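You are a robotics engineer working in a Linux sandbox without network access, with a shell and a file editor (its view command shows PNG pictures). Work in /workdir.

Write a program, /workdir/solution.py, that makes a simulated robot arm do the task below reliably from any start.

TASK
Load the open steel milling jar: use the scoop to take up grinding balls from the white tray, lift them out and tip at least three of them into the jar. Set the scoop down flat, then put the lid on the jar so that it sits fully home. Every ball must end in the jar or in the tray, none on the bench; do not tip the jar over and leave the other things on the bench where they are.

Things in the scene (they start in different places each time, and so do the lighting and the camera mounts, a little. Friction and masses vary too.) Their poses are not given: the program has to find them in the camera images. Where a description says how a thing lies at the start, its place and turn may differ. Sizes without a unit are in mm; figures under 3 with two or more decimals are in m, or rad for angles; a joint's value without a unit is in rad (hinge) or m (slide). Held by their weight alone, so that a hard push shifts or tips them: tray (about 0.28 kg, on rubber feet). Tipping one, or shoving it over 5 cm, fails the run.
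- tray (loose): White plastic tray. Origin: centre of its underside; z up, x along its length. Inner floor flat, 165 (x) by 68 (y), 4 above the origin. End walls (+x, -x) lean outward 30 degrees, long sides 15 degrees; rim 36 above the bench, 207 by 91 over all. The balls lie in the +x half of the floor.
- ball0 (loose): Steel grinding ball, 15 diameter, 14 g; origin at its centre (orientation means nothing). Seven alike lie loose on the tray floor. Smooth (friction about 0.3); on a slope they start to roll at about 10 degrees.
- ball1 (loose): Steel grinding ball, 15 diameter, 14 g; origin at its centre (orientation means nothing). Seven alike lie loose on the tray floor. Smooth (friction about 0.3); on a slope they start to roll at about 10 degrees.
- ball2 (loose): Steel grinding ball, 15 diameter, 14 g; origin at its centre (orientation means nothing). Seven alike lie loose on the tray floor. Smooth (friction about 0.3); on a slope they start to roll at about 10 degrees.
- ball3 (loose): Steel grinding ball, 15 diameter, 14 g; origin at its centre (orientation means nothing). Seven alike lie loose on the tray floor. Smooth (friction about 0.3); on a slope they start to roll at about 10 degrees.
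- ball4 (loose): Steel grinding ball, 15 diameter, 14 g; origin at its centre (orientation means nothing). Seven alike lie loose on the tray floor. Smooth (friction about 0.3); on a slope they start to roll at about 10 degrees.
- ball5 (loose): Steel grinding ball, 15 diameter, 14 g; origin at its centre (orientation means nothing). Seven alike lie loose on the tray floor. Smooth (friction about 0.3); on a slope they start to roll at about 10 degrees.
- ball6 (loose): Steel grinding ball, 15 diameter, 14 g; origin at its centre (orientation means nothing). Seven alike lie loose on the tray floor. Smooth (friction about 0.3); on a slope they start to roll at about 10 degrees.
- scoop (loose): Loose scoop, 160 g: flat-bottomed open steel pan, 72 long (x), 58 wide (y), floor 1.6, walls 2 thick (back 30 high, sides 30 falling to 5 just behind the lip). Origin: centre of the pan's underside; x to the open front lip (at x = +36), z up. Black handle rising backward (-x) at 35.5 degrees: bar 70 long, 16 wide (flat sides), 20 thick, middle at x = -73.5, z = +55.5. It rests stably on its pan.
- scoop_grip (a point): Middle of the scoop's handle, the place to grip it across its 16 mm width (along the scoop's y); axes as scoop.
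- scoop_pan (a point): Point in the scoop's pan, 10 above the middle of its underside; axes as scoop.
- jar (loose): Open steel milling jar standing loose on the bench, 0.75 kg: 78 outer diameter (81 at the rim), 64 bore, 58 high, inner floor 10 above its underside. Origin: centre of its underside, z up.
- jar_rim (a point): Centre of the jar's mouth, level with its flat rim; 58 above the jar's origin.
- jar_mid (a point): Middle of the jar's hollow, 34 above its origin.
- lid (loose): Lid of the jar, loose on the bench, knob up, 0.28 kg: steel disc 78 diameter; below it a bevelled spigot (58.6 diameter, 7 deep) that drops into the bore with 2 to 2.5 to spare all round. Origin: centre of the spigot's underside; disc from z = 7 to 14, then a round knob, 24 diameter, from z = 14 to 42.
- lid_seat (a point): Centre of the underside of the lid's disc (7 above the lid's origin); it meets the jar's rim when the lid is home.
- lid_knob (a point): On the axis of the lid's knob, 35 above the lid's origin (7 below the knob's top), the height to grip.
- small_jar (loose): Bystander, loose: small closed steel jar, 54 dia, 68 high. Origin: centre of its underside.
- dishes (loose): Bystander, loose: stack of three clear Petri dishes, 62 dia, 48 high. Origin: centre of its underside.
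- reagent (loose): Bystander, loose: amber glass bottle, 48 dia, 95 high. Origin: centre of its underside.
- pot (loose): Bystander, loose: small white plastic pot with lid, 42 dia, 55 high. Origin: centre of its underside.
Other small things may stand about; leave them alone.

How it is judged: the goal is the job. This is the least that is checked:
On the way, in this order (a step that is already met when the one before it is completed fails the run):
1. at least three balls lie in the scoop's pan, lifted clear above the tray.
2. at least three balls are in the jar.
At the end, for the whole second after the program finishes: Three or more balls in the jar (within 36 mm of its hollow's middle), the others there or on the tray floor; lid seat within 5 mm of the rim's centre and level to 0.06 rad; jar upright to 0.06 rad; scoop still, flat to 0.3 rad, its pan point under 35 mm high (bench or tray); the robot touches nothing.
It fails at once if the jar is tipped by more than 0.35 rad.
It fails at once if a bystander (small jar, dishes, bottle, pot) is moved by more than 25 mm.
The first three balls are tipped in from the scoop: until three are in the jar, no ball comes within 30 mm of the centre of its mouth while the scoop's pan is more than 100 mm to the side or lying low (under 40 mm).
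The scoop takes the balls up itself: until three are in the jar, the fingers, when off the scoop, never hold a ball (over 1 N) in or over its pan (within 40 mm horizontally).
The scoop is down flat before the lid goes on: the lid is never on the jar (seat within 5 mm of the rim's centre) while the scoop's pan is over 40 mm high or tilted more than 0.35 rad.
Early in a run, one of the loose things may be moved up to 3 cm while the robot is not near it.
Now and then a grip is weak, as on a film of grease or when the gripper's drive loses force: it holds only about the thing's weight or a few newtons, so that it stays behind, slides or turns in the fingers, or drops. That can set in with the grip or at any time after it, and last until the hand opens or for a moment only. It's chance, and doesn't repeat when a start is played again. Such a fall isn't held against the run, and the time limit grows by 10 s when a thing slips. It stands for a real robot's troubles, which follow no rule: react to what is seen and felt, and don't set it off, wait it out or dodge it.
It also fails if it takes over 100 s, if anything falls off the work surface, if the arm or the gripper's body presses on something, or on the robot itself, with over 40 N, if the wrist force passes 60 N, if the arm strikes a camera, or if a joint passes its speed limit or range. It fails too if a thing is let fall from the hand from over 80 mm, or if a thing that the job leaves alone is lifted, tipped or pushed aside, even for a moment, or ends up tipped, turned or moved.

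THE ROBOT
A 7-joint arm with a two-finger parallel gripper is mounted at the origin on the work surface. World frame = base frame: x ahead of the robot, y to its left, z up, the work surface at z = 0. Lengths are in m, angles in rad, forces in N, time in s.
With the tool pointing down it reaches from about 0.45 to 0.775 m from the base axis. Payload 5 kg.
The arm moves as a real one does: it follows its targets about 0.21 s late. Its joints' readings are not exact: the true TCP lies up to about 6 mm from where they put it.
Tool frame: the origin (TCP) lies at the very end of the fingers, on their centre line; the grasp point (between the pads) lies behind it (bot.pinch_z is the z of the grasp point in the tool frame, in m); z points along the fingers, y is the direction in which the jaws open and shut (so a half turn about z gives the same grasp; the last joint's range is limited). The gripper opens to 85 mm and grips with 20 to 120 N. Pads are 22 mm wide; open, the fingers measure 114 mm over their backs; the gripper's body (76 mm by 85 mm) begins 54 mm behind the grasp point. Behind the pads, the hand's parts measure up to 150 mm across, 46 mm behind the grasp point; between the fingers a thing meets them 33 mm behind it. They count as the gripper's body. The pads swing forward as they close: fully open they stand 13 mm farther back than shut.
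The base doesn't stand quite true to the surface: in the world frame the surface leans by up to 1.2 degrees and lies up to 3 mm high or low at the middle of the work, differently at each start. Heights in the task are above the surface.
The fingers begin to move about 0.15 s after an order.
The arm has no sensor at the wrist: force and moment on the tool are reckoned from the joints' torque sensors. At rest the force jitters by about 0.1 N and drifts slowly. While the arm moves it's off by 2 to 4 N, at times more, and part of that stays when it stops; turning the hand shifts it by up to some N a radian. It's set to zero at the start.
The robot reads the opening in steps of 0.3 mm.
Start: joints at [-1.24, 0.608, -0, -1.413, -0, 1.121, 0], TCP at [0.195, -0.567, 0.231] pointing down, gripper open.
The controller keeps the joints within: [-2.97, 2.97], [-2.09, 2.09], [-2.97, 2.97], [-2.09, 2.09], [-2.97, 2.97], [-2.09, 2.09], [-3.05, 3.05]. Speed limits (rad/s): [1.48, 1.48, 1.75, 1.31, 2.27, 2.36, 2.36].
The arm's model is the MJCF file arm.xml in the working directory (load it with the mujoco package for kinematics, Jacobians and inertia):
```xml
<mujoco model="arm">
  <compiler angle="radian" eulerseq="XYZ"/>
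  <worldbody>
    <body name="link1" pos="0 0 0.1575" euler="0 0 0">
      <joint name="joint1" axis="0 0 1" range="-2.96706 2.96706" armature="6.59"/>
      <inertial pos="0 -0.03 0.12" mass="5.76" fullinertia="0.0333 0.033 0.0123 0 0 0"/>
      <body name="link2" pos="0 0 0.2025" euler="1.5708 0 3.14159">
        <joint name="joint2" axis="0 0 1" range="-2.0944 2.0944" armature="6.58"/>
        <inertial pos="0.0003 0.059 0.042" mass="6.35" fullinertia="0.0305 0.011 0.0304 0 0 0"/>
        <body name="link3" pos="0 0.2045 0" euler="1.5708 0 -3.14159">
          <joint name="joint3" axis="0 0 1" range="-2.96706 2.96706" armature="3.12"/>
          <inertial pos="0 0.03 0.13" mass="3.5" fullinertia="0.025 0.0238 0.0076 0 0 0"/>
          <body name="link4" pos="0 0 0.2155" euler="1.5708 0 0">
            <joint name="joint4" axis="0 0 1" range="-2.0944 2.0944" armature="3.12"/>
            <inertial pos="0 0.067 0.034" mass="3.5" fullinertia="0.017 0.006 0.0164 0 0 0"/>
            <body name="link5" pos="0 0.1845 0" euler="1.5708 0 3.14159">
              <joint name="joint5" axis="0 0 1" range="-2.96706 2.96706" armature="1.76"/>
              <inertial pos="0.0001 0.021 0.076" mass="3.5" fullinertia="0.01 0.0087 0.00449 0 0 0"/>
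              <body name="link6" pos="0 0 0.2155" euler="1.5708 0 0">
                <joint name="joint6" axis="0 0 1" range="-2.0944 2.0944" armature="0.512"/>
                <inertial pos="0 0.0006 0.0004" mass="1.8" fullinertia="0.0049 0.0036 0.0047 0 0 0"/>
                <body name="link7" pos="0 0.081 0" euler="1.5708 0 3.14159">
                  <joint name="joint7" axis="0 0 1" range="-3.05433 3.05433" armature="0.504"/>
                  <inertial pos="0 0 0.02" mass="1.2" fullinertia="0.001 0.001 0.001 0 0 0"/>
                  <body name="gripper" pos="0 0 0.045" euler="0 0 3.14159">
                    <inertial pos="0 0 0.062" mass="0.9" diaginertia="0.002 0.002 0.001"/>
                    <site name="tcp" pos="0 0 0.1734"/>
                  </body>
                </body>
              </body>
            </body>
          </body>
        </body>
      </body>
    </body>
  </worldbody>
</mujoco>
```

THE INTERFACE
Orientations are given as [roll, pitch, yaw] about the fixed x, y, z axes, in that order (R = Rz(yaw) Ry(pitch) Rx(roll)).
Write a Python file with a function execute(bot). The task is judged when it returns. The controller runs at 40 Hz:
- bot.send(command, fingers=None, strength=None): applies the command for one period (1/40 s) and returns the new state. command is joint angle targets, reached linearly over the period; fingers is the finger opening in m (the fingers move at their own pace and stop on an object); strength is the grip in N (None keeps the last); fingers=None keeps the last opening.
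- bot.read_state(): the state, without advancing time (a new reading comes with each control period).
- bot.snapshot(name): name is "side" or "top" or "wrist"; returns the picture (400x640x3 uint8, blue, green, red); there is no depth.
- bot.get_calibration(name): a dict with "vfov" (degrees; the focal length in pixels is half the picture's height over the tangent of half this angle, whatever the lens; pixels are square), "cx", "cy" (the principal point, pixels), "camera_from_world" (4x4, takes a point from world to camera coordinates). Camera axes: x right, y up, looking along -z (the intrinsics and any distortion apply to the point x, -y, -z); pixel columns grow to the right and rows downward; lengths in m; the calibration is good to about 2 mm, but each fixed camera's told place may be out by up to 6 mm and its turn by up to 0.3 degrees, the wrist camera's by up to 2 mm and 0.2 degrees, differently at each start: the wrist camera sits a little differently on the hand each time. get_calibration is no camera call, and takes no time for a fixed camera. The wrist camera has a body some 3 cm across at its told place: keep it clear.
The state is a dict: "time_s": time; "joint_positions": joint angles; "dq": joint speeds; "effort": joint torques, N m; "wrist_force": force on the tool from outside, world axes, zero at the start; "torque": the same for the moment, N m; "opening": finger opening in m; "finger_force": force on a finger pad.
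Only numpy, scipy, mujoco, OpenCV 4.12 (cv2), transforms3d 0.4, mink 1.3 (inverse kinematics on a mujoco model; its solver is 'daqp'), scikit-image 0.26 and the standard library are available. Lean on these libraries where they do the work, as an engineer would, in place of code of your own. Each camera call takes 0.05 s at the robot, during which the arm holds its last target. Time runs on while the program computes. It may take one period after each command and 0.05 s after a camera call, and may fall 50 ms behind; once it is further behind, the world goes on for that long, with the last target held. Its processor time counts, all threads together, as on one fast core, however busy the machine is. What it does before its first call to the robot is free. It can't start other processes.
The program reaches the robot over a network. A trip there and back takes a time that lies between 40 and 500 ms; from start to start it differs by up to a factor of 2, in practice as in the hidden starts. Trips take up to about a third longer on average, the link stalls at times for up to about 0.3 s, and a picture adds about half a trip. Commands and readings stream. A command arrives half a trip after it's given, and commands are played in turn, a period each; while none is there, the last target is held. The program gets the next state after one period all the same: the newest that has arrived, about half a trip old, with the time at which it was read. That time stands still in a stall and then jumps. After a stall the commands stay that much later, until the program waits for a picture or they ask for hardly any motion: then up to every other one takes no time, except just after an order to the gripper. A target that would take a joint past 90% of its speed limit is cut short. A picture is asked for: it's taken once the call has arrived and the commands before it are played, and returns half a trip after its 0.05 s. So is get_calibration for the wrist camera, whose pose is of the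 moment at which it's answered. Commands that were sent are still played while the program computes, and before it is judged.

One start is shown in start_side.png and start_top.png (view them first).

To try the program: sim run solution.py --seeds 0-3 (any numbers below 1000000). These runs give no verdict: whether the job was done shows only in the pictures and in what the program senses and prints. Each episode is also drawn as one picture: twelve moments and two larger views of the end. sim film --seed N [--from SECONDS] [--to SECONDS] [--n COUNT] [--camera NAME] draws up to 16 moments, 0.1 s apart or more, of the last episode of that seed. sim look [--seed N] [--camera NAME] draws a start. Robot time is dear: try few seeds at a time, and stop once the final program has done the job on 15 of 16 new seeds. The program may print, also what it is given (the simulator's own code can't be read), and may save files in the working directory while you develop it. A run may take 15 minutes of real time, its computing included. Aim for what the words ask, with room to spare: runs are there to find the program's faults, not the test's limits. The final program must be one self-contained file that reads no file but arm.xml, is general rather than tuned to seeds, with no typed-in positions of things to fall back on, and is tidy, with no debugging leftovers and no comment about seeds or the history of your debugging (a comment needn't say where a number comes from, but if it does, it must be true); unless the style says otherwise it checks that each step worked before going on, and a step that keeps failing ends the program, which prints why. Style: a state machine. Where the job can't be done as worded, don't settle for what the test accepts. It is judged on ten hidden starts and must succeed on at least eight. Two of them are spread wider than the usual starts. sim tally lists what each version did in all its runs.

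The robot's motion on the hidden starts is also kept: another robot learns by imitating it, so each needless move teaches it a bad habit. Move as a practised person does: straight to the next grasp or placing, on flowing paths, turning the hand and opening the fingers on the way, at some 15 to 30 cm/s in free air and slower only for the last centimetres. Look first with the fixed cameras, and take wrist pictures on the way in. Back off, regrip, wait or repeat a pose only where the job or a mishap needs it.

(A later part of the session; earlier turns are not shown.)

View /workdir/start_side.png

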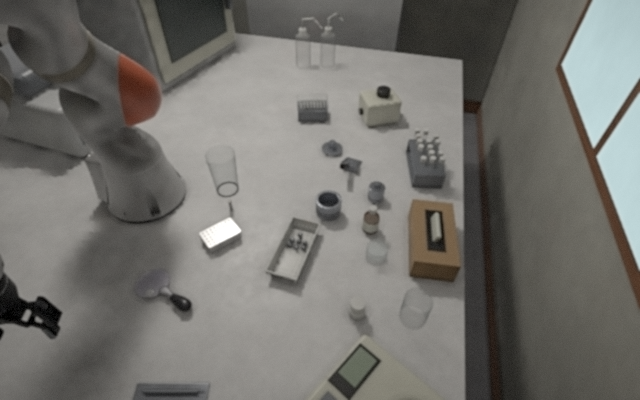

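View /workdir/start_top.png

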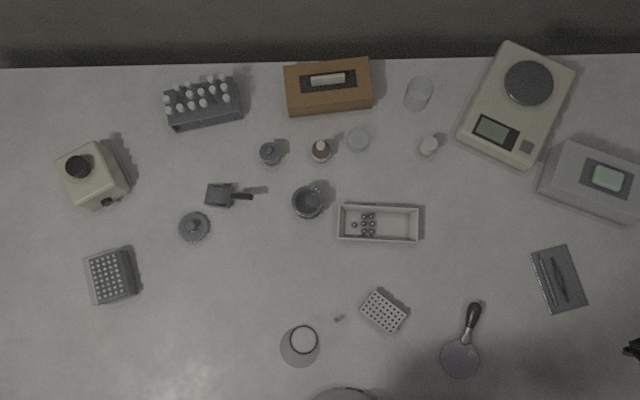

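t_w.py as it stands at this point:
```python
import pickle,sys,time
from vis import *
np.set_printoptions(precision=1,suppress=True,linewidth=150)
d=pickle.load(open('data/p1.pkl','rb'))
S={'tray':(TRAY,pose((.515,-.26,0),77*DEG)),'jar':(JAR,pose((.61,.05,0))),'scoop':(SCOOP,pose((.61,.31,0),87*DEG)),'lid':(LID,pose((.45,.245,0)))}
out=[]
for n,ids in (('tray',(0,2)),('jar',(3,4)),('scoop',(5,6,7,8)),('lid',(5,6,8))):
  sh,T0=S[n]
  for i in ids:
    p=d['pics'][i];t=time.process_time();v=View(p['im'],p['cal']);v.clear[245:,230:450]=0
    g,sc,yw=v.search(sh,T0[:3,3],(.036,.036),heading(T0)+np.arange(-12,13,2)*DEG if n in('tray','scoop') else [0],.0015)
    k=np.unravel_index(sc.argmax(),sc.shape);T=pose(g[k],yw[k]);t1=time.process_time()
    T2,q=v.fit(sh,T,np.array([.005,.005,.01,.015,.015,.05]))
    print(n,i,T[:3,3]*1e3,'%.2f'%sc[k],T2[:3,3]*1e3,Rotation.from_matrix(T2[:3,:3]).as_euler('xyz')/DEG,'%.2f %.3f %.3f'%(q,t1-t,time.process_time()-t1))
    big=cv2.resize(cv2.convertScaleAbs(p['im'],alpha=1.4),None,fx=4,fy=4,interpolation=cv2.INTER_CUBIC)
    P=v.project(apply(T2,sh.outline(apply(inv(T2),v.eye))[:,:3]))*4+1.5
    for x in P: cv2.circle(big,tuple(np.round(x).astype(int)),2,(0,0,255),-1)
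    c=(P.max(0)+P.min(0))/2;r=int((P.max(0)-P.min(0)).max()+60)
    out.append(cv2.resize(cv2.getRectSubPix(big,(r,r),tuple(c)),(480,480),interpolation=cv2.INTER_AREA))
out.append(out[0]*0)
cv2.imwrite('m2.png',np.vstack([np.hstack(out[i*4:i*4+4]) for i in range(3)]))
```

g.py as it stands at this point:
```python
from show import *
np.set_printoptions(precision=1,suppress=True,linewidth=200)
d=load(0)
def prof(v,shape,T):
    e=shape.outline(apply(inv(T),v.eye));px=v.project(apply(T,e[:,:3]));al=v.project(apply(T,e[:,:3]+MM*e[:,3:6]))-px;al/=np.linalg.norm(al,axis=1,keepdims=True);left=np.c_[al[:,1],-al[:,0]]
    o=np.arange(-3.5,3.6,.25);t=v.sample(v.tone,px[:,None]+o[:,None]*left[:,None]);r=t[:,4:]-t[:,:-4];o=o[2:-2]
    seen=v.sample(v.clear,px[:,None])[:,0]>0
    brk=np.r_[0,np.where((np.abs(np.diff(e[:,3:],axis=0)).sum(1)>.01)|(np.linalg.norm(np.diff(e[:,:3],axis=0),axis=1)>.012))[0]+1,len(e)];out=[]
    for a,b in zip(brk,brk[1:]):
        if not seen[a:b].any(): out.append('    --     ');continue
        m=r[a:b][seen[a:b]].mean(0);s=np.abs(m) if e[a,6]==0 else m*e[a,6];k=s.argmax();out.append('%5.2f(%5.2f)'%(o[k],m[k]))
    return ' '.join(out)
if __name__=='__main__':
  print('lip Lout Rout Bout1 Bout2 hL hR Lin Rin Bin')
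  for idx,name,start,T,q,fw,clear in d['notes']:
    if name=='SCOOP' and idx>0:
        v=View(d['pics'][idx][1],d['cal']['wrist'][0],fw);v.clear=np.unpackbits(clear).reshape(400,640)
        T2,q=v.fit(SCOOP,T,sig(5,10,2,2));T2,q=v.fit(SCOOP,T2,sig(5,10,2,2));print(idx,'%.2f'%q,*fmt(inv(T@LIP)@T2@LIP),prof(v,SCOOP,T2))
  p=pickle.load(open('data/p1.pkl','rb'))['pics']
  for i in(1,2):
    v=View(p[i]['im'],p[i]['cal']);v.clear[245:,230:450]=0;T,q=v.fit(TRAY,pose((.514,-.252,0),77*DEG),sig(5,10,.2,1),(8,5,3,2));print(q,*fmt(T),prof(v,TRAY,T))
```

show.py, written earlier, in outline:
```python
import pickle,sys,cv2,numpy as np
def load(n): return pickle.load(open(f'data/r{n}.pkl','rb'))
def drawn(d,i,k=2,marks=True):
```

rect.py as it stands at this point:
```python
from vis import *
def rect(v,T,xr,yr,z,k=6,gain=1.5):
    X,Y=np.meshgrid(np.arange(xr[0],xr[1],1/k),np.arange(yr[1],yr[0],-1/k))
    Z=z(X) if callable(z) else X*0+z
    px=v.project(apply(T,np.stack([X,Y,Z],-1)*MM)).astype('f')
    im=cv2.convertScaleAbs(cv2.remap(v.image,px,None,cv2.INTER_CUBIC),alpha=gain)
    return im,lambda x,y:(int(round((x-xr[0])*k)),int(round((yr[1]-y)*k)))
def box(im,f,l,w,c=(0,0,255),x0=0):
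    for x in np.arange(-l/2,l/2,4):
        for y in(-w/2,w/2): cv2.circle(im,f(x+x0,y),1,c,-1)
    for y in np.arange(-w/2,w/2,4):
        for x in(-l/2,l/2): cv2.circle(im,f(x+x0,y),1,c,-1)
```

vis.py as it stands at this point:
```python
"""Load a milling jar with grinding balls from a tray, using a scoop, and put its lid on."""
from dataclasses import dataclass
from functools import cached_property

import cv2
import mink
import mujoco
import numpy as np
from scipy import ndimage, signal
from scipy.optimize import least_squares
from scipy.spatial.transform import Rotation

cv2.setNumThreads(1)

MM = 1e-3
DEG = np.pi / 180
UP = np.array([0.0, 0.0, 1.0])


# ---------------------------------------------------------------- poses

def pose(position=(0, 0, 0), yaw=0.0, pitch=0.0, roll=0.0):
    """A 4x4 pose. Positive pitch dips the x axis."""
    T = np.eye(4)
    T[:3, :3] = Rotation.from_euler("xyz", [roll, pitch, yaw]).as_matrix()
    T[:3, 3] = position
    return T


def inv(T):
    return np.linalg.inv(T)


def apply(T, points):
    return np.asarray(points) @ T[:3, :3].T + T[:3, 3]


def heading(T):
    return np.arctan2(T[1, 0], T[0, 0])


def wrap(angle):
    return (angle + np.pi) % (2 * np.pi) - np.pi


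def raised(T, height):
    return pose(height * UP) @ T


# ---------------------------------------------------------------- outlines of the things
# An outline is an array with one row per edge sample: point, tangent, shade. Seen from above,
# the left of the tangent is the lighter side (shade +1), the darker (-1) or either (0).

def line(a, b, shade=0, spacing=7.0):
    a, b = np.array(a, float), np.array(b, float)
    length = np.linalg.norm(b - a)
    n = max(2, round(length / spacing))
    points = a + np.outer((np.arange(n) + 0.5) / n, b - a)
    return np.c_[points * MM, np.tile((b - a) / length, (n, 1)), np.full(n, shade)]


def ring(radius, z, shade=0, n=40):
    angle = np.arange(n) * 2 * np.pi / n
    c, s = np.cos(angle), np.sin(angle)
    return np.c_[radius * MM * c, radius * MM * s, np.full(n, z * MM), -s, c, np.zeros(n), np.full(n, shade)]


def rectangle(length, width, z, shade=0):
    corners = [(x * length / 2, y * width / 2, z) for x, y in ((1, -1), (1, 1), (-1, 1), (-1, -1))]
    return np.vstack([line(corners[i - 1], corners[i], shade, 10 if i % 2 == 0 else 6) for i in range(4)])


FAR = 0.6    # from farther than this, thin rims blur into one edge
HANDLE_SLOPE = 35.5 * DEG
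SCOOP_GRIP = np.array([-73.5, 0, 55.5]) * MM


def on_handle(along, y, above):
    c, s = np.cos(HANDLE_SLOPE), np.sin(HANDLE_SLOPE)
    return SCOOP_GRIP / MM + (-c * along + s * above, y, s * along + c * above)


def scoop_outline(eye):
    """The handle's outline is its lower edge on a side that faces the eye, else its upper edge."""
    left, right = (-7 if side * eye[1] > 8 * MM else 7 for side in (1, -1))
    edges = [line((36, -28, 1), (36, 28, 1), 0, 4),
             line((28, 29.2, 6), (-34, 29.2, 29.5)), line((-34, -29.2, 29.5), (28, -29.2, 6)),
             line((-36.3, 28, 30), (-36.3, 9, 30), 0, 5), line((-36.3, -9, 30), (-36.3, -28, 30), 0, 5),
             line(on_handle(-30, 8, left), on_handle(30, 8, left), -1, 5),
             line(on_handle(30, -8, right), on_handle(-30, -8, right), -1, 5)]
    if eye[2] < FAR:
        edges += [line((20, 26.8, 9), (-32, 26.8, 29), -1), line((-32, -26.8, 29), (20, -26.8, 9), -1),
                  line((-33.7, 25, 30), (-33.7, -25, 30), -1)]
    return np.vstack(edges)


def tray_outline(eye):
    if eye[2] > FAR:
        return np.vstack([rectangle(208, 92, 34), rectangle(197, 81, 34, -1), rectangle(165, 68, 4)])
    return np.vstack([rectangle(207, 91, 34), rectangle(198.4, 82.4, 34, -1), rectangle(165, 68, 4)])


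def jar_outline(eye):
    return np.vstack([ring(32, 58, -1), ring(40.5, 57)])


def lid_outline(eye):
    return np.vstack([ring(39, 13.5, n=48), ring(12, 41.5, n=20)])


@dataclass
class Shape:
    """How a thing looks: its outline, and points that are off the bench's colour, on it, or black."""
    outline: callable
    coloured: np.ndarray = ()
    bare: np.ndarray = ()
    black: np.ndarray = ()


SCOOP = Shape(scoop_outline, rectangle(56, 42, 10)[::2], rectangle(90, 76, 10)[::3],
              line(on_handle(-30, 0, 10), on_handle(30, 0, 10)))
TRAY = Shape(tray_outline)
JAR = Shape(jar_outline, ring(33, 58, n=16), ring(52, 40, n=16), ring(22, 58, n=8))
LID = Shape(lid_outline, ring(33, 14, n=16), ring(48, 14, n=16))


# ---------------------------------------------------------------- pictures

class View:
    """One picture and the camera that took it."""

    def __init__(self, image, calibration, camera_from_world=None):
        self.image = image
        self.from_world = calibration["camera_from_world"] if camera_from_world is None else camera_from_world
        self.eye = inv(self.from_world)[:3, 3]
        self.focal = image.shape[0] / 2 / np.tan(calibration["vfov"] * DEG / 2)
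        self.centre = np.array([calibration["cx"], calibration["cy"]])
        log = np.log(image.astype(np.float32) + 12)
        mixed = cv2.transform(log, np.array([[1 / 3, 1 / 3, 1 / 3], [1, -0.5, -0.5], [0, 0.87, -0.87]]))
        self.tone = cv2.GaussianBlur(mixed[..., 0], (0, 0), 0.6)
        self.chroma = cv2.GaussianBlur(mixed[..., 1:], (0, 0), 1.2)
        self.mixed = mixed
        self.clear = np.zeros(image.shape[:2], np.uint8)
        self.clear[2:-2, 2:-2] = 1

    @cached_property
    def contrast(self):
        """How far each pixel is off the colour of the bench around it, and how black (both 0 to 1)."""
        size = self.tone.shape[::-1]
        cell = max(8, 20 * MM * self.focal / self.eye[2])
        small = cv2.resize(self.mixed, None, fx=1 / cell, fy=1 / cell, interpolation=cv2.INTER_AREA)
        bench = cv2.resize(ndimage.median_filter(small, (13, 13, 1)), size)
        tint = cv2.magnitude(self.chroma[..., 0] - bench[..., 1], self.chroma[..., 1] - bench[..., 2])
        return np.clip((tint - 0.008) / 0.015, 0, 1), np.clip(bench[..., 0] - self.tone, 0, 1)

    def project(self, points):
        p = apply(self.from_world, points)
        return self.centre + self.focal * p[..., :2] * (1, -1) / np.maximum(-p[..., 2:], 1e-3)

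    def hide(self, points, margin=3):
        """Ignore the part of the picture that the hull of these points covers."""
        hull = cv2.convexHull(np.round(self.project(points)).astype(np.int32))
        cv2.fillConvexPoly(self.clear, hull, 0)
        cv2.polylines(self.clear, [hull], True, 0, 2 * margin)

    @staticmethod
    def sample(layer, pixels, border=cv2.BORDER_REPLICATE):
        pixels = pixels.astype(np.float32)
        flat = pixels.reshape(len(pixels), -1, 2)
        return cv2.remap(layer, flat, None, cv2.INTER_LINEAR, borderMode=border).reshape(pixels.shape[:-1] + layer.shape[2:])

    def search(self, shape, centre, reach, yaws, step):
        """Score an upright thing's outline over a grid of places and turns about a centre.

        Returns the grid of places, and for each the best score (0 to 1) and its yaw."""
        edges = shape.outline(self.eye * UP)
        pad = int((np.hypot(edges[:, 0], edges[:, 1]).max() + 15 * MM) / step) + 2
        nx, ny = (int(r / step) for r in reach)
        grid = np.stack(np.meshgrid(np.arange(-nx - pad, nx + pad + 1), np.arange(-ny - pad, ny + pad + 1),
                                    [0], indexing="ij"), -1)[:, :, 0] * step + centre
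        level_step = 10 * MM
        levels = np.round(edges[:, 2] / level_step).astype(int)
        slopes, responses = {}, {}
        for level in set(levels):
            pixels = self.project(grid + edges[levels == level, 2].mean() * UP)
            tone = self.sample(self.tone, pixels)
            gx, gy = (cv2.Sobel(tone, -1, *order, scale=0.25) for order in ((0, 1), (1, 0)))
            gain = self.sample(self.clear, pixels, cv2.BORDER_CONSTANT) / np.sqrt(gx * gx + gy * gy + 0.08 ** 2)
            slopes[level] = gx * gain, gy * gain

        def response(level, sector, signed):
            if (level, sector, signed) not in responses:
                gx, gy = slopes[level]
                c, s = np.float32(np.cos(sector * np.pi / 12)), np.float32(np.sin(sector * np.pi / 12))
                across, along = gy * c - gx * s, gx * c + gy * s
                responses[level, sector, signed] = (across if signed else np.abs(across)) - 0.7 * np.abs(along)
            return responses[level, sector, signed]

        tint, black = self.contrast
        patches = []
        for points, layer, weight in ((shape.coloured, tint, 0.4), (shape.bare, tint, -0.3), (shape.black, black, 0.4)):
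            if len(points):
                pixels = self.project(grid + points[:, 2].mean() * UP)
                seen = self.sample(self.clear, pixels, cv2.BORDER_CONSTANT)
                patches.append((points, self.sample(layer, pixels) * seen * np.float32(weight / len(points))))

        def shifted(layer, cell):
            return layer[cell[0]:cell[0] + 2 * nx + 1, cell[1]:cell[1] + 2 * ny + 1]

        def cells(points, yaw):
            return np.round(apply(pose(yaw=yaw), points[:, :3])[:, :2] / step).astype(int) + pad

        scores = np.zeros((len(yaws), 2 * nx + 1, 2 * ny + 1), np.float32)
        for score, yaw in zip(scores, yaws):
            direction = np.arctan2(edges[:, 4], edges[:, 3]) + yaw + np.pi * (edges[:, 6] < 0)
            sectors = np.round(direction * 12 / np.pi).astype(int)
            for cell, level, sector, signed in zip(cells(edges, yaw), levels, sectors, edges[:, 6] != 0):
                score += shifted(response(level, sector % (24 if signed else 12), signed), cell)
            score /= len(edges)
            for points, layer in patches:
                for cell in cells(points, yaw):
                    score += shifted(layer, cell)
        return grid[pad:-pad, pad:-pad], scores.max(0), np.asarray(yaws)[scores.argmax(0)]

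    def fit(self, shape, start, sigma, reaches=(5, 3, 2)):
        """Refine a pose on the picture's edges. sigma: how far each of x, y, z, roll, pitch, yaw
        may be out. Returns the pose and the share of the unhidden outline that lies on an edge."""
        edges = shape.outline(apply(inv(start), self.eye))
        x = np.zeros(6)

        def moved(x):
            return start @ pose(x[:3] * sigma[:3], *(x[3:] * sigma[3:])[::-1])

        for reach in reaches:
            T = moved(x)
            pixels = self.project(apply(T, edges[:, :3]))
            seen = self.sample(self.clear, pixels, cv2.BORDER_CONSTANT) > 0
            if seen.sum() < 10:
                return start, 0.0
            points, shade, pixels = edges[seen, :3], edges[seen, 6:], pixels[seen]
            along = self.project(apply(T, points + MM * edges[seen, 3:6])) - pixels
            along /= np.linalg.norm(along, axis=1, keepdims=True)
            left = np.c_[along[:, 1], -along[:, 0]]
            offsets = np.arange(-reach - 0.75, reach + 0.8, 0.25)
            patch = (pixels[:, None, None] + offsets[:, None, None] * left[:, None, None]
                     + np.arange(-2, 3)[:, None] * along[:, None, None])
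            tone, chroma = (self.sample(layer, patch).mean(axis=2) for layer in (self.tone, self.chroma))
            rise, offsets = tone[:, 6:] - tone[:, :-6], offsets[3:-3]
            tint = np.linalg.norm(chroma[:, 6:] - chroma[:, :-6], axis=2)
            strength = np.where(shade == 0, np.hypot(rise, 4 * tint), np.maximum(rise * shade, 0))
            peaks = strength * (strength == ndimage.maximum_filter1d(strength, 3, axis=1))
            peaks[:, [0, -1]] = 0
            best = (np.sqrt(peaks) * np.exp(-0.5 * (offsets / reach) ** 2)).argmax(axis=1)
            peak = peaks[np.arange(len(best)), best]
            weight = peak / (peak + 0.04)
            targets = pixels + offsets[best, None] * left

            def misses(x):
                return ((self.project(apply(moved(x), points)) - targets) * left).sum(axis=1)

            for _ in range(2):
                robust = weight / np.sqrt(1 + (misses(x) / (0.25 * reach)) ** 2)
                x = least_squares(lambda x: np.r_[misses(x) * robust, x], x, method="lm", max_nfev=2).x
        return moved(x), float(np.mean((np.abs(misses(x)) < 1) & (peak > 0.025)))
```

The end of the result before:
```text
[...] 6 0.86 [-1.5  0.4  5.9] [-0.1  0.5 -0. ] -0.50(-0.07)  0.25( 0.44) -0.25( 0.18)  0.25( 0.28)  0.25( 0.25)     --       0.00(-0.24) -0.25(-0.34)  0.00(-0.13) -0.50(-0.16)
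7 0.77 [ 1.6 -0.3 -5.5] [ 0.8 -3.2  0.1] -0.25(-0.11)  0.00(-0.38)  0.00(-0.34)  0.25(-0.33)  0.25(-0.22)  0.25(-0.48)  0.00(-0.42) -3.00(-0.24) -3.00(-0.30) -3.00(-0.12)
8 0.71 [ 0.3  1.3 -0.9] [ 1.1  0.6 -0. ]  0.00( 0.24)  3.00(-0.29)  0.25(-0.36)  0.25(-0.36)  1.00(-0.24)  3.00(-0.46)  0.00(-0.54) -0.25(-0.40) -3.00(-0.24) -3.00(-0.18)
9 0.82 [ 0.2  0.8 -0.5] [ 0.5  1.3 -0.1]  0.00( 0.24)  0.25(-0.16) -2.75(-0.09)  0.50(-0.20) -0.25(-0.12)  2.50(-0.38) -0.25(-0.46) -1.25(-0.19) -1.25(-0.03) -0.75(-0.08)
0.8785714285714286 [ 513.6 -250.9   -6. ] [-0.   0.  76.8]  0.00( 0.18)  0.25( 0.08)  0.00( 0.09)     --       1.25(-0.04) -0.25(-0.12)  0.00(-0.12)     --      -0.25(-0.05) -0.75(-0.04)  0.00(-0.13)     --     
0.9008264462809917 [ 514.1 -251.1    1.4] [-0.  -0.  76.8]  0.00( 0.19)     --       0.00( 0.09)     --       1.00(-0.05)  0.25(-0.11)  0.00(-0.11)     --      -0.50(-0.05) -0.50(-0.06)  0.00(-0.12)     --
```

```bash
cd /workdir; python - <<'E'
s=open('vis.py').read()
a=s.index("def scoop_outline");b=s.index("def tray_outline")
s=s[:a]+'''def handle_end(eye, end):
    """Where the line of sight grazes the handle's rounded lower (-1) or upper (+1) end."""
    sight = on_handle(35 * end, 0, 0) - eye * (1, 0, 1) / MM
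    outward = end * np.array([sight[2], 0, -sight[0]]) / np.linalg.norm(sight)
    corner = max((on_handle(32 * end, 0, above) for above in (-7, 7)), key=lambda p: p @ outward)
    point, half_width = corner + 3 * outward, np.array([0, 5 * end, 0])
    return line(point + half_width, point - half_width, -1, 1.5)


def scoop_outline(eye):
    """The handle's outline is its lower edge on a side that faces the eye, else its upper edge."""
    left, right = (-7 if side * eye[1] > 8 * MM else 7 for side in (1, -1))
    edges = [line((36, -27, 1), (36, 27, 1), 0, 3.5),
             line((28, 28.8, 6), (-34, 28.8, 29.5)), line((-34, -28.8, 29.5), (28, -28.8, 6)),
             line((-36.3, 28, 30), (-36.3, 9, 30)), line((-36.3, -9, 30), (-36.3, -28, 30)),
             line(on_handle(-30, 8, left), on_handle(30, 8, left), -1, 5),
             line(on_handle(30, -8, right), on_handle(-30, -8, right), -1, 5)]
    if eye[2] < FAR:
        edges += [handle_end(eye, -1), handle_end(eye, 1)]
    return np.vstack(edges)


'''+s[b:]
open('vis.py','w').write(s)
E
cat vis.py arm.py job0.py > build.py; python t_w.py | grep scoop
cat > g2.py <<'E'
from g import *
print('lip Lout Rout Bout1 Bout2 hL hR front end')
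ims=[]
for idx,name,start,T,q,fw,clear in d['notes']:
    if name=='SCOOP' and idx>0:
        v=View(d['pics'][idx][1],d['cal']['wrist'][0],fw);v.clear=np.unpackbits(clear).reshape(400,640)
        if idx==1: T2,q=v.fit(SCOOP,pose(T[:3,3],heading(T)),sig(5,10,.3,2));print(fmt(T2));S=T2;S0=T
        else:
            H=inv(fw)@np.linalg.inv(np.eye(4))
            if idx==3: C=fw@start@inv(pose(S0[:3,3],heading(S0)))@S
            T2,q=v.fit(SCOOP,inv(fw)@C,sig(3,5,.5,1));print(idx,'%.2f'%q,*fmt(inv(inv(fw)@C@LIP)@T2@LIP))
        print(prof(v,SCOOP,T2))
        d['notes']=[n for n in d['notes'] if n[0]!=idx]+[(idx,name,start,T2,q,fw,clear)]
        if idx in(1,3,8): ims.append(drawn(d,idx,4)[200:1100,1050:1650])
cv2.imwrite('m.png',np.hstack(ims))
E
python g2.py
```

View /workdir/m.png

```text
scoop 5 [611.5 325.    0. ] 1.38 [612.2 326.    0.9] [ 0.1 -0.9 86.6] 0.61 0.080 0.015
scoop 6 [611.5 326.5   0. ] 1.26 [611.8 325.9  -1.4] [-0.8 -0.6 87.1] 0.84 0.077 0.014
scoop 7 [610. 325.   0.] 1.39 [611.  324.5  -0.9] [-0.3 -0.2 85.9] 0.68 0.078 0.015
scoop 8 [617.5 322.    0. ] 1.03 [613.8 323.5   1.9] [ 0.1 -0.5 86.8] 0.84 0.072 0.016
lip Lout Rout Bout1 Bout2 hL hR front end
(array([612.3, 327.7,  -0.6]), array([-0. , -0. , 86.4]))
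 0.00(-0.09) -0.25(-0.18)  0.00( 0.17) -0.50(-0.28) -3.00( 0.30)  1.00(-0.38)  1.75(-0.28) -0.25(-0.21) -0.75(-0.10)
3 0.80 [ 0.2 -0.1 -2.9] [0.1 0.2 0.3]
 0.25(-0.09) -0.25(-0.35)  2.25(-0.15) -3.00(-0.16) -2.50( 0.04)  0.50(-0.43)  1.00(-0.17)  0.25(-0.14)     --     
4 0.86 [ 0.4  0.7 -5.4] [ 0.1 -0.   0.5]
 0.25( 0.12)  0.00(-0.31)  0.25(-0.23) -3.00(-0.13) -2.00( 0.05)  1.25(-0.47)  2.25(-0.15) -0.25(-0.25)     --     
5 0.86 [-0.1 -0.3 -1.7] [0.  0.5 0.3]
 0.25(-0.09) -0.50(-0.29) -0.75( 0.19) -3.00(-0.18) -0.25(-0.03)  0.00(-0.37)  1.75(-0.10)  0.00(-0.19)     --     
6 0.76 [ 0.3 -0.2 -0.4] [0.1 0.2 0.2]
 0.75(-0.07) -3.00( 0.29) -0.50( 0.20) -3.00(-0.15) -2.50( 0.05)  0.25(-0.33)  2.00(-0.13) -0.50(-0.18)     --     
7 0.96 [ 0.4  0.7 -6.2] [ 0.  -0.1  0.6]
-0.25(-0.11)  0.25(-0.37)  0.25(-0.38) -3.00(-0.20) -3.00(-0.14)  1.25(-0.45)  0.25(-0.27) -0.25(-0.27)     --     
8 0.92 [ 0.4  0.7 -6. ] [ 0.2 -0.2  0.4]
 0.00( 0.25)  0.25(-0.36)  0.25(-0.38) -3.00(-0.23) -3.00(-0.12)  1.25(-0.40)  0.25(-0.36)  0.50(-0.27)     --     
9 0.64 [-1.3 -0.7 -2.7] [-0.1  0.4  0.1]
 0.25( 0.25) -3.00(-0.16) -1.00(-0.10) -0.25(-0.22) -3.00(-0.08)  0.25(-0.40)  2.25(-0.43) -2.00(-0.06)     --
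```

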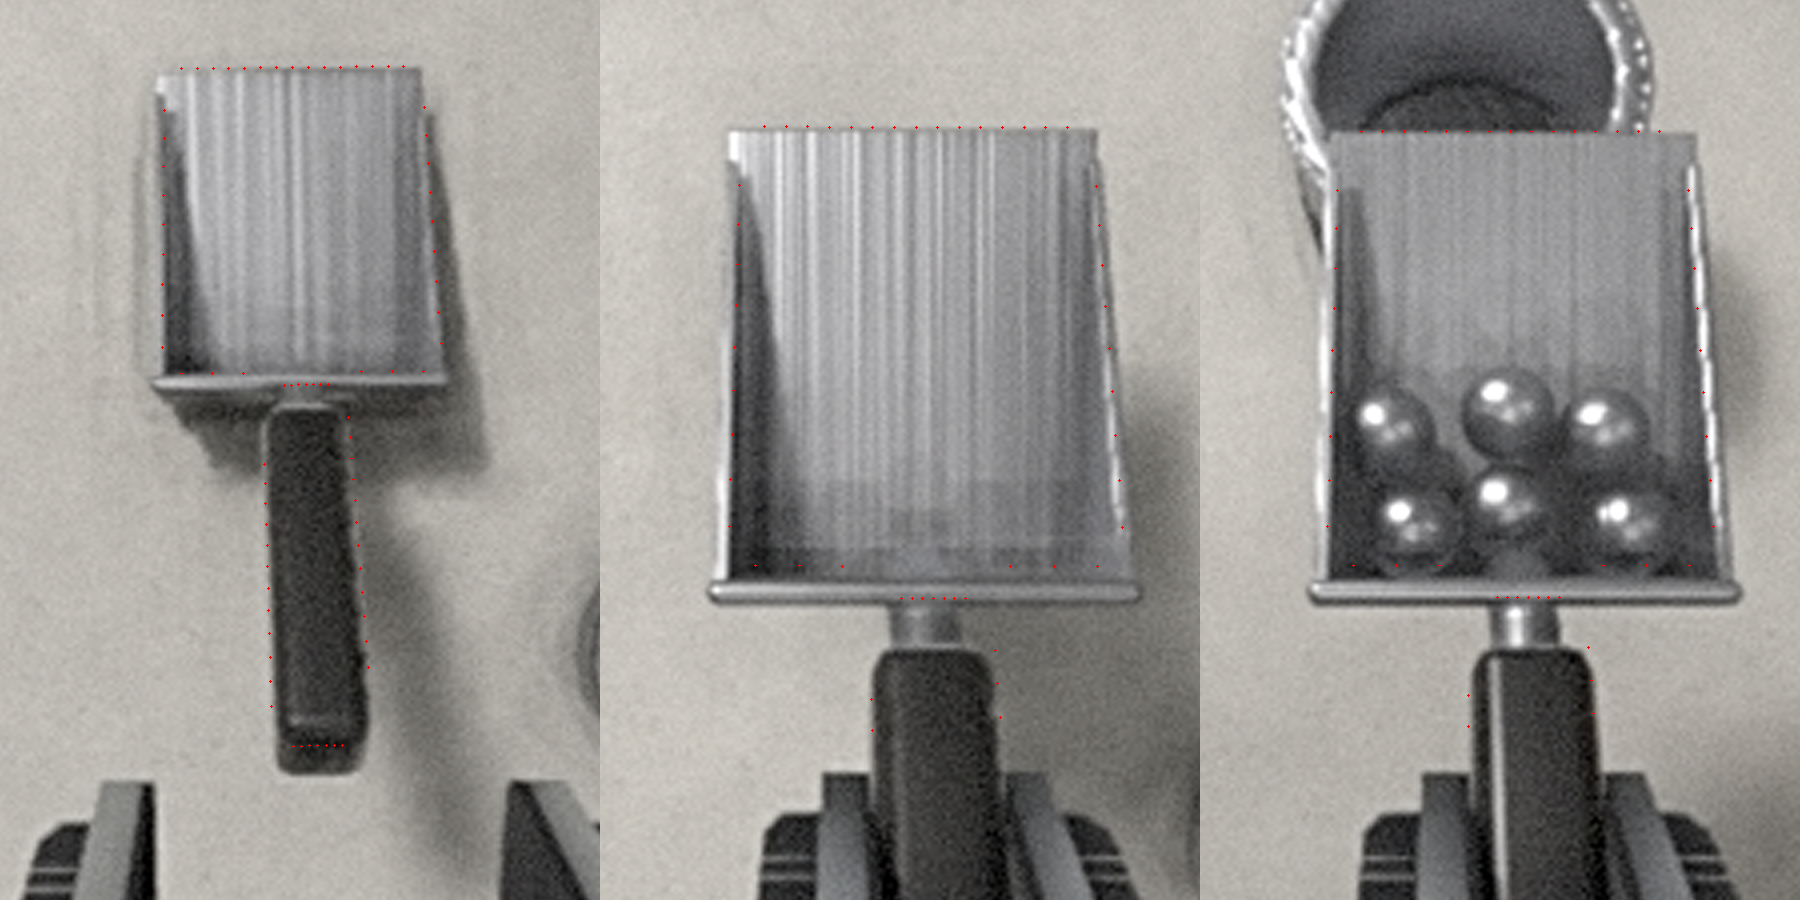

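```bash
cd /workdir; cat > g2.py <<'E'
from show import *
from rect import rect
d=load(0);p=pickle.load(open('data/p1.pkl','rb'))['pics']
S=pose((.6113,.326,.0025),86.7*DEG)
n1=[n for n in d['notes'] if n[0]==1][0];n3=[n for n in d['notes'] if n[0]==3][0]
S0=pose(n1[3][:3,3],heading(n1[3]));fw3=n3[5]@n3[2]@inv(S0)
V=[View(p[5]['im'],p[5]['cal']),View(d['pics'][1][1],d['cal']['wrist'][0],n1[5]),View(p[6]['im'],p[6]['cal']),View(d['pics'][3][1],d['cal']['wrist'][0],fw3),View(d['pics'][7][1],d['cal']['wrist'][0],fw3),View(p[7]['im'],p[7]['cal'])]
# draw each view's sight lines in the scoop's x-z plane
k=9;W,H=170*k,110*k;acc=[]
X,Z=np.meshgrid(np.arange(W)/k-120,100-np.arange(H)/k)
out=np.zeros((H,W,3),'f')
for v,c in zip([V[0],V[1],V[2],V[3],V[5]],[(1,0,0),(0,1,0),(0,0,1),(.7,.7,0),(.7,0,.7)]):
    print(apply(inv(S),v.eye)*1e3)
    t=np.mean([v.sample(v.tone,v.project(apply(S,np.stack([X,X*0+y,Z],-1)*MM))) for y in(-3,-2,-1,0,1,2,3)],0)
    g=np.abs(cv2.Sobel(cv2.GaussianBlur(t,(0,0),3),-1,1,0));g=g*(g>=ndimage.maximum_filter1d(g,9,axis=1))
    if v is V[5]: continue
    out+=np.clip(cv2.dilate(g,np.ones((1,2)))*12,0,1)[...,None]*c
out=(np.clip(out,0,1)*255).astype('u1');f=lambda p:(int((p[0]+120)*k),int((100-p[-1])*k))
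cv2.polylines(out,[np.array([f(on_handle(a,0,b)) for a,b in((-35,-10),(35,-10),(35,10),(-35,10))])],True,(255,255,255))
cv2.polylines(out,[np.array([f(q) for q in((36,0),(-36,0),(-36,30),(-34,30),(-34,1.6),(36,1.6))])],True,(255,255,255))
cv2.imwrite('m.png',out)
E
python g2.py
```

View /workdir/m.png

```text
[-80.87286109   5.05038929 288.864637  ]
[-67.29853003  13.31744297 275.47576015]
[-12.20376083   8.96696994 240.33243718]
[-29.51964645  11.94819761 198.53985714]
[-36.8368967   38.07728167 270.86373217]
```

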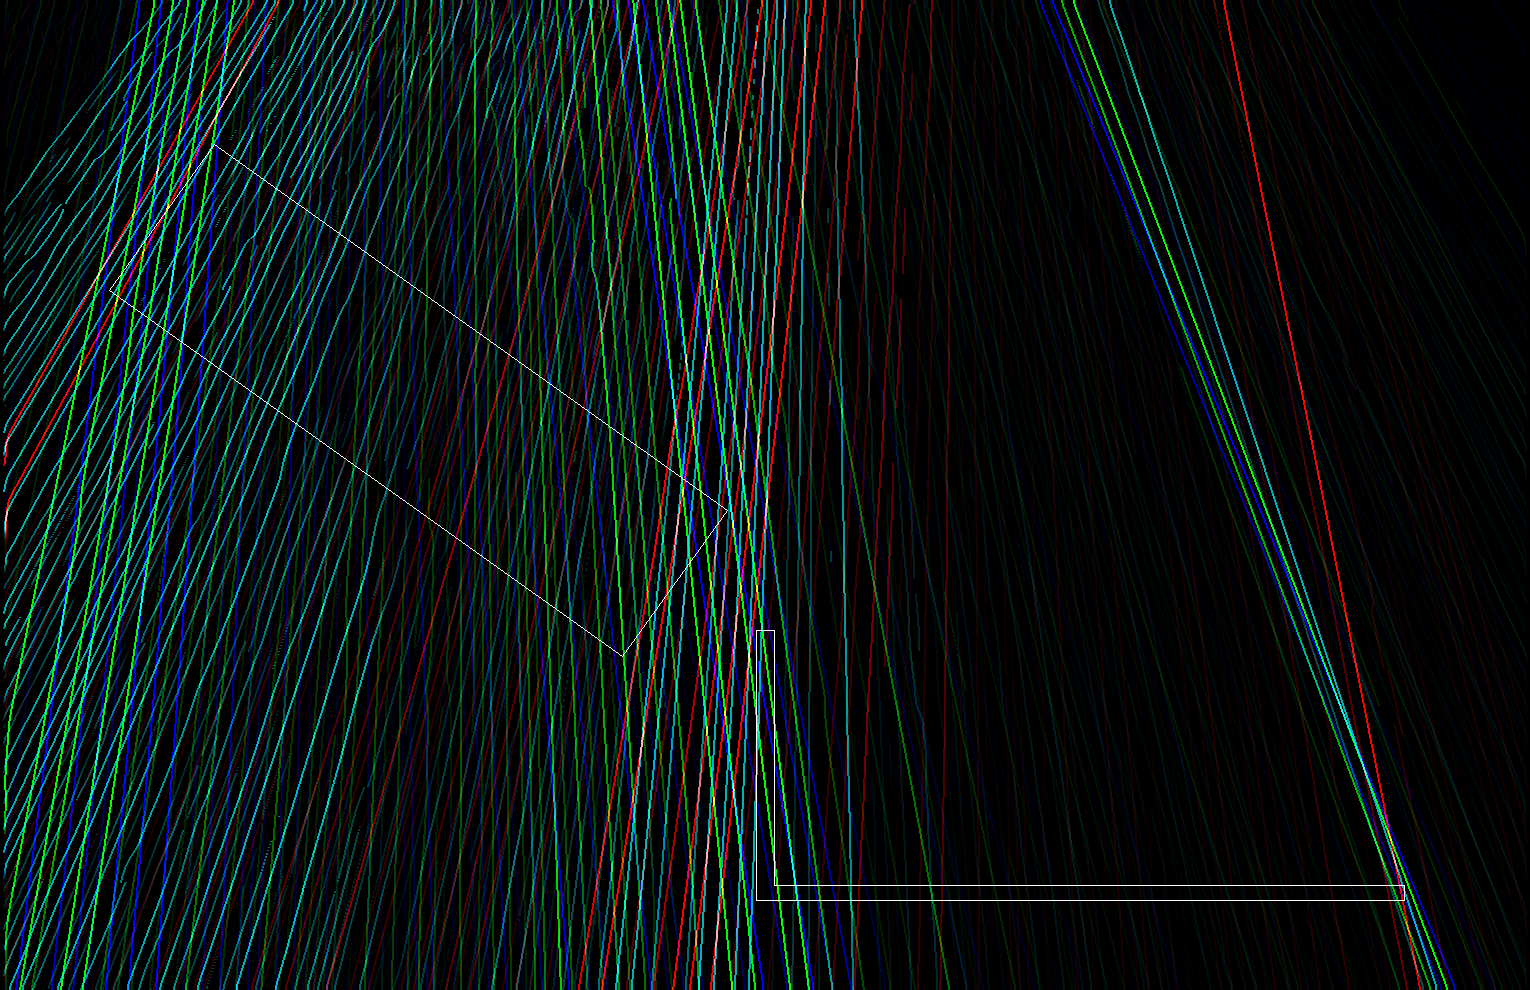

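```bash
cd /workdir; cat >> g2.py <<'E'
def ray(v,x,z,sign,span=3):
    xs=np.arange(x-span,x+span,.05)
    t=np.mean([v.sample(v.tone,v.project(apply(S,np.stack([xs,xs*0+y,xs*0+z],-1)[None]*MM)))[0] for y in np.arange(-4,4.1,.5)],0)
    t=ndimage.gaussian_filter1d(t,6);g=np.gradient(t);g=np.abs(g) if sign==0 else g*sign
    return xs[g.argmax()]
for name,x,z,sg in(('lip',35.5,3,0),('wall inner',-35.5,32,-1),('wall outer',-38.5,32,1),('front',-44,45,1),('rear',-107.5,70,-1)):
    r=[(ray(v,x,z,sg,2.5),apply(inv(S),v.eye)*1e3) for v in V[:4]]
    if name=='rear': r=r[:3]
    A=np.array([[1,-(e[0]-xx)/(e[2]-z)] for xx,e in r]);b=np.array([xx for xx,e in r]);s=np.linalg.lstsq(A,b,rcond=None)[0]
    print(name,np.round(b,2),np.round(A[:,1],2),'->',s[0].round(2),(z+s[1]).round(2),np.round(A@s-b,2))
E
python g2.py
```

```text
[-80.87286109   5.05038929 288.864637  ]
[-67.29853003  13.31744297 275.47576015]
[-12.20376083   8.96696994 240.33243718]
[-29.51964645  11.94819761 198.53985714]
[-36.8368967   38.07728167 270.86373217]
lip [36.4  35.85 35.15 35.3 ] [0.41 0.38 0.2  0.33] -> 33.95 8.21 [-0.31  0.08 -0.15  0.38]
wall inner [-35.   -35.7  -36.3  -36.65] [ 0.18  0.13 -0.12 -0.04] -> -36.08 36.58 [-0.27  0.21 -0.31  0.37]
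wall outer [-37.   -37.5  -38.25 -38.45] [ 0.17  0.12 -0.13 -0.05] -> -37.93 36.45 [-0.17  0.12 -0.23  0.28]
front [-43.65 -44.25 -44.3  -44.5 ] [ 0.15  0.1  -0.16 -0.1 ] -> -44.17 46.79 [-0.25  0.26 -0.16  0.15]
rear [-108.3  -109.05 -108.8 ] [-0.13 -0.2  -0.57] -> -108.55 70.56 [-0.32  0.39 -0.07]
```

```bash
cd /workdir; python - <<'E'
s=open('vis.py').read()
a=s.index("def handle_end");b=s.index("def tray_outline")
s=s[:a]+'''def handle_end(eye, along):
    """Where the line of sight grazes one of the handle's rounded ends."""
    end = np.sign(along)
    sight = on_handle(along, 0, 0) - eye * (1, 0, 1) / MM
    outward = end * np.array([sight[2], 0, -sight[0]]) / np.linalg.norm(sight)
    corner = max((on_handle(along - 3 * end, 0, above) for above in (-7, 7)), key=lambda p: p @ outward)
    point, half_width = corner + 3 * outward, np.array([0, 5 * end, 0])
    return line(point + half_width, point - half_width, -1, 1.2)


def scoop_outline(eye):
    """The handle's outline is its lower edge on a side that faces the eye, else its upper edge."""
    left, right = (-7 if side * eye[1] > 8 * MM else 7 for side in (1, -1))
    edges = [line((36, -27, 1), (36, 27, 1), 0, 3.5),
             line(on_handle(-30, 7.8, left), on_handle(30, 7.8, left), -1, 5),
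             line(on_handle(30, -7.8, right), on_handle(-30, -7.8, right), -1, 5)]
    if eye[2] > FAR:
        walls = [(28, 29, 6), (-36, 29, 30), (-36, -29, 30), (28, -29, 6)]
        return np.vstack(edges + [line(a, b) for a, b in zip(walls, walls[1:])])
    for half_width, back, shade in ((29.1, -36.1, 1), (26.9, -33.9, -1)):
        edges += [line((26, half_width, 7), (-32, half_width, 29), shade),
                  line((back, 25, 30), (back, -25, 30), shade),
                  line((-32, -half_width, 29), (26, -half_width, 7), shade)]
    return np.vstack(edges + [handle_end(eye, -33), handle_end(eye, 35)])


'''+s[b:]
s=s.replace('''    def fit(self''','''    def best_of(self, shape, poses):
        """Of several nearby poses, the one whose outline lies best on the picture's edges."""
        edges = shape.outline(apply(inv(poses[len(poses) // 2]), self.eye))
        points = np.einsum("nij,mj->nmi", poses[:, :3, :3], edges[:, :3], optimize=True) + poses[:, None, :3, 3]
        tangents = np.einsum("nij,mj->nmi", poses[:, :3, :3], edges[:, 3:6], optimize=True)
        pixels = self.project(points)
        along = self.project(points + MM * tangents) - pixels
        left = along[..., ::-1] * (1, -1) / np.linalg.norm(along, axis=2, keepdims=True)
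        rise = self.sample(self.tone, pixels + 1.2 * left) - self.sample(self.tone, pixels - 1.2 * left)
        strength = np.where(edges[:, 6] == 0, np.abs(rise), np.maximum(rise * edges[:, 6], 0))
        seen = self.sample(self.clear, pixels, cv2.BORDER_CONSTANT)
        return poses[np.where(seen, strength / (strength + 0.15), 0.3).sum(axis=1).argmax()]

    def locate(self, shape, guess, reach, turn=0.0, tilt=0.3 * DEG):
        """Find a thing near where it is expected. Returns its pose and the fit's quality."""
        yaws = heading(guess) + np.arange(-turn, turn + 1e-6, max(2 * DEG, turn / 30))
        places, scores, turns = self.search(shape, guess[:3, 3], (reach, reach), yaws, max(1.5 * MM, reach / 50))
        best = np.unravel_index(scores.argmax(), scores.shape)
        found = pose(places[best], turns[best])
        sight = (self.eye - places[best]) / (self.eye - places[best])[2]
        shifts = [depth * sight + (x, y, 0) for depth in range(-12, 13, 3) for x in range(-3, 4) for y in range(-2, 3)]
        found = self.best_of(shape, shifted_poses(found, np.array(shifts) * MM))
        return self.fit(shape, found, spread(4 * MM, 6 * MM, tilt, 3 * DEG), (4, 3, 2))

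    def fit(self''')
s=s.replace('''def raised(T, height):
    return pose(height * UP) @ T
''','''def raised(T, height):
    return pose(height * UP) @ T


def shifted_poses(T, shifts):
    poses = np.tile(T, (len(shifts), 1, 1))
    poses[:, :3, 3] += shifts
    return poses


def spread(across, height, tilt, yaw):
    """How far a pose may be out in x, y, z, roll, pitch and yaw."""
    return np.array([across, across, height, tilt, tilt, yaw])
''')
open('vis.py','w').write(s)
E
cat vis.py arm.py job0.py > build.py
cat > g2.py <<'E'
from g import *
import time
p=pickle.load(open('data/p1.pkl','rb'))['pics']
for i in(5,6,7,8):
    v=View(p[i]['im'],p[i]['cal']);v.clear[245:,230:450]=0;t=time.process_time();T,q=v.locate(SCOOP,pose((.61,.31,0),85*DEG),.04,12*DEG);print(i,'%.2f'%q,*fmt(T),time.process_time()-t);print(prof(v,SCOOP,T))
ims=[]
for idx,name,start,T,q,fw,clear in d['notes']:
    if name=='SCOOP' and idx>0:
        v=View(d['pics'][idx][1],d['cal']['wrist'][0],fw);v.clear=np.unpackbits(clear).reshape(400,640)
        if idx==1: T2,q=v.locate(SCOOP,pose((.61,.31,0),85*DEG),.04,12*DEG);print(q,fmt(T2));S=T2;S0=T
        else:
            if idx==3: C=fw@start@inv(pose(S0[:3,3],heading(S0)))@S
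            T2,q=v.fit(SCOOP,inv(fw)@C,sig(3,5,.5,1));print(idx,'%.2f'%q,*fmt(inv(inv(fw)@C@LIP)@T2@LIP))
        print(prof(v,SCOOP,T2))
        d['notes']=[n for n in d['notes'] if n[0]!=idx]+[(idx,name,start,T2,q,fw,clear)]
        if idx in(1,3,8): ims.append(drawn(d,idx,4)[200:1100,1050:1650])
cv2.imwrite('m.png',np.hstack(ims))
E
python g2.py
```

View /workdir/m.png

```text
5 0.68 [610.7 324.2   7.4] [-0.  -0.1 86.7] 0.10440158999999993
-1.25(-0.07)  2.00(-0.36)  0.50(-0.34) -1.25( 0.01)  0.25( 0.26)  0.00( 0.16)  0.25(-0.25)  0.50(-0.15) -0.25(-0.03)  0.50(-0.40)     --     
6 0.78 [610.3 324.1   5.8] [-0.  -0.1 87. ] 0.08280177099999997
-1.25(-0.06)  1.25(-0.47)  0.75(-0.39)  0.50( 0.09) -0.50( 0.26)  0.00( 0.25)  0.25(-0.44) -0.25(-0.17)  0.00(-0.18)  0.00(-0.30)     --     
7 0.82 [609.  322.5   5.7] [ 0.  -0.2 86.5] 0.08879786899999997
-0.25(-0.12)  3.00(-0.16) -0.25(-0.37) -2.00( 0.04) -0.50( 0.22)  0.50( 0.12)  0.25(-0.25)  0.25(-0.12) -0.25(-0.12)  0.50(-0.37)  0.25(-0.20)
8 0.85 [610.  324.9   4.5] [ 0.1 -0.2 87.3] 0.08699665899999998
-0.25(-0.28)  0.50(-0.33)  0.25(-0.42)  0.00( 0.15) -0.75( 0.17)  0.50( 0.22) -0.25(-0.29) -1.75(-0.11) -0.25(-0.22)  0.50(-0.30)  0.00(-0.45)
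0.7142857142857143 (array([610.5, 324.2,   6.6]), array([-0.1, -0.1, 86.7]))
-1.00(-0.09)  2.25(-0.39)  0.25(-0.30) -1.75( 0.04) -0.25( 0.27) -0.25( 0.18)  0.75(-0.22) -0.25(-0.18) -0.50(-0.08)  1.00(-0.40)  0.00(-0.40)
3 0.75 [-0.2 -0.4 -0.3] [-0.  -0.3  0.2]
-1.00(-0.09)     --      -0.25(-0.33)  1.00( 0.02)  0.25( 0.14)  1.50( 0.10)  0.25(-0.41) -0.50(-0.20)  0.00(-0.14)  0.25(-0.41)     --     
4 0.80 [-0.1 -0.4 -0.3] [ 0.1 -0.2  0.1]
 0.00( 0.11)     --      -0.25(-0.22)  0.50( 0.20)  0.25( 0.29)  1.25( 0.17)  0.00(-0.33) -0.75(-0.16)  0.00(-0.22)  0.25(-0.35)     --     
5 0.95 [-0.  -0.4  0.6] [-0.  -0.5  0.2]
-0.25(-0.09)     --       0.50(-0.20)  0.25( 0.55) -0.50( 0.27)  0.50( 0.20)  0.00(-0.33) -0.75(-0.13)  0.00(-0.17)  0.00(-0.33)     --     
6 0.80 [-0.4 -0.4 -0.3] [ 0.  -0.   0.2]
-2.25(-0.09)     --       0.00(-0.25)  0.00( 0.48) -0.50( 0.26)  0.25( 0.21)  0.00(-0.32) -0.50(-0.16)  0.25(-0.13)  0.00(-0.30)     --     
7 0.88 [-0.1 -0.3 -1.1] [ 0.  -0.3  0.3]
-0.25(-0.11)     --      -0.25(-0.41)  0.50( 0.18)  0.00( 0.29)  1.25( 0.20)  0.00(-0.39)  0.25(-0.24)  0.00(-0.35) -0.25(-0.40)     --     
8 0.81 [-0.1 -0.3 -0.8] [ 0.1 -0.3  0.1]
 0.00( 0.24)     --       0.00(-0.58)  0.25( 0.11)  0.25( 0.29)  1.25( 0.22)  0.00(-0.36)  1.25(-0.24)  0.00(-0.36)  0.50(-0.38)     --     
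9 0.60 [-0.5  0.5 -2.2] [ 0.2 -0.2  0.3]
-0.50( 0.24)     --      -1.00(-0.49) -3.00(-0.00) -0.25( 0.07)  0.50( 0.08) -1.75(-0.18)  2.00(-0.12) -0.50(-0.01)  0.00(-0.38)     --
```

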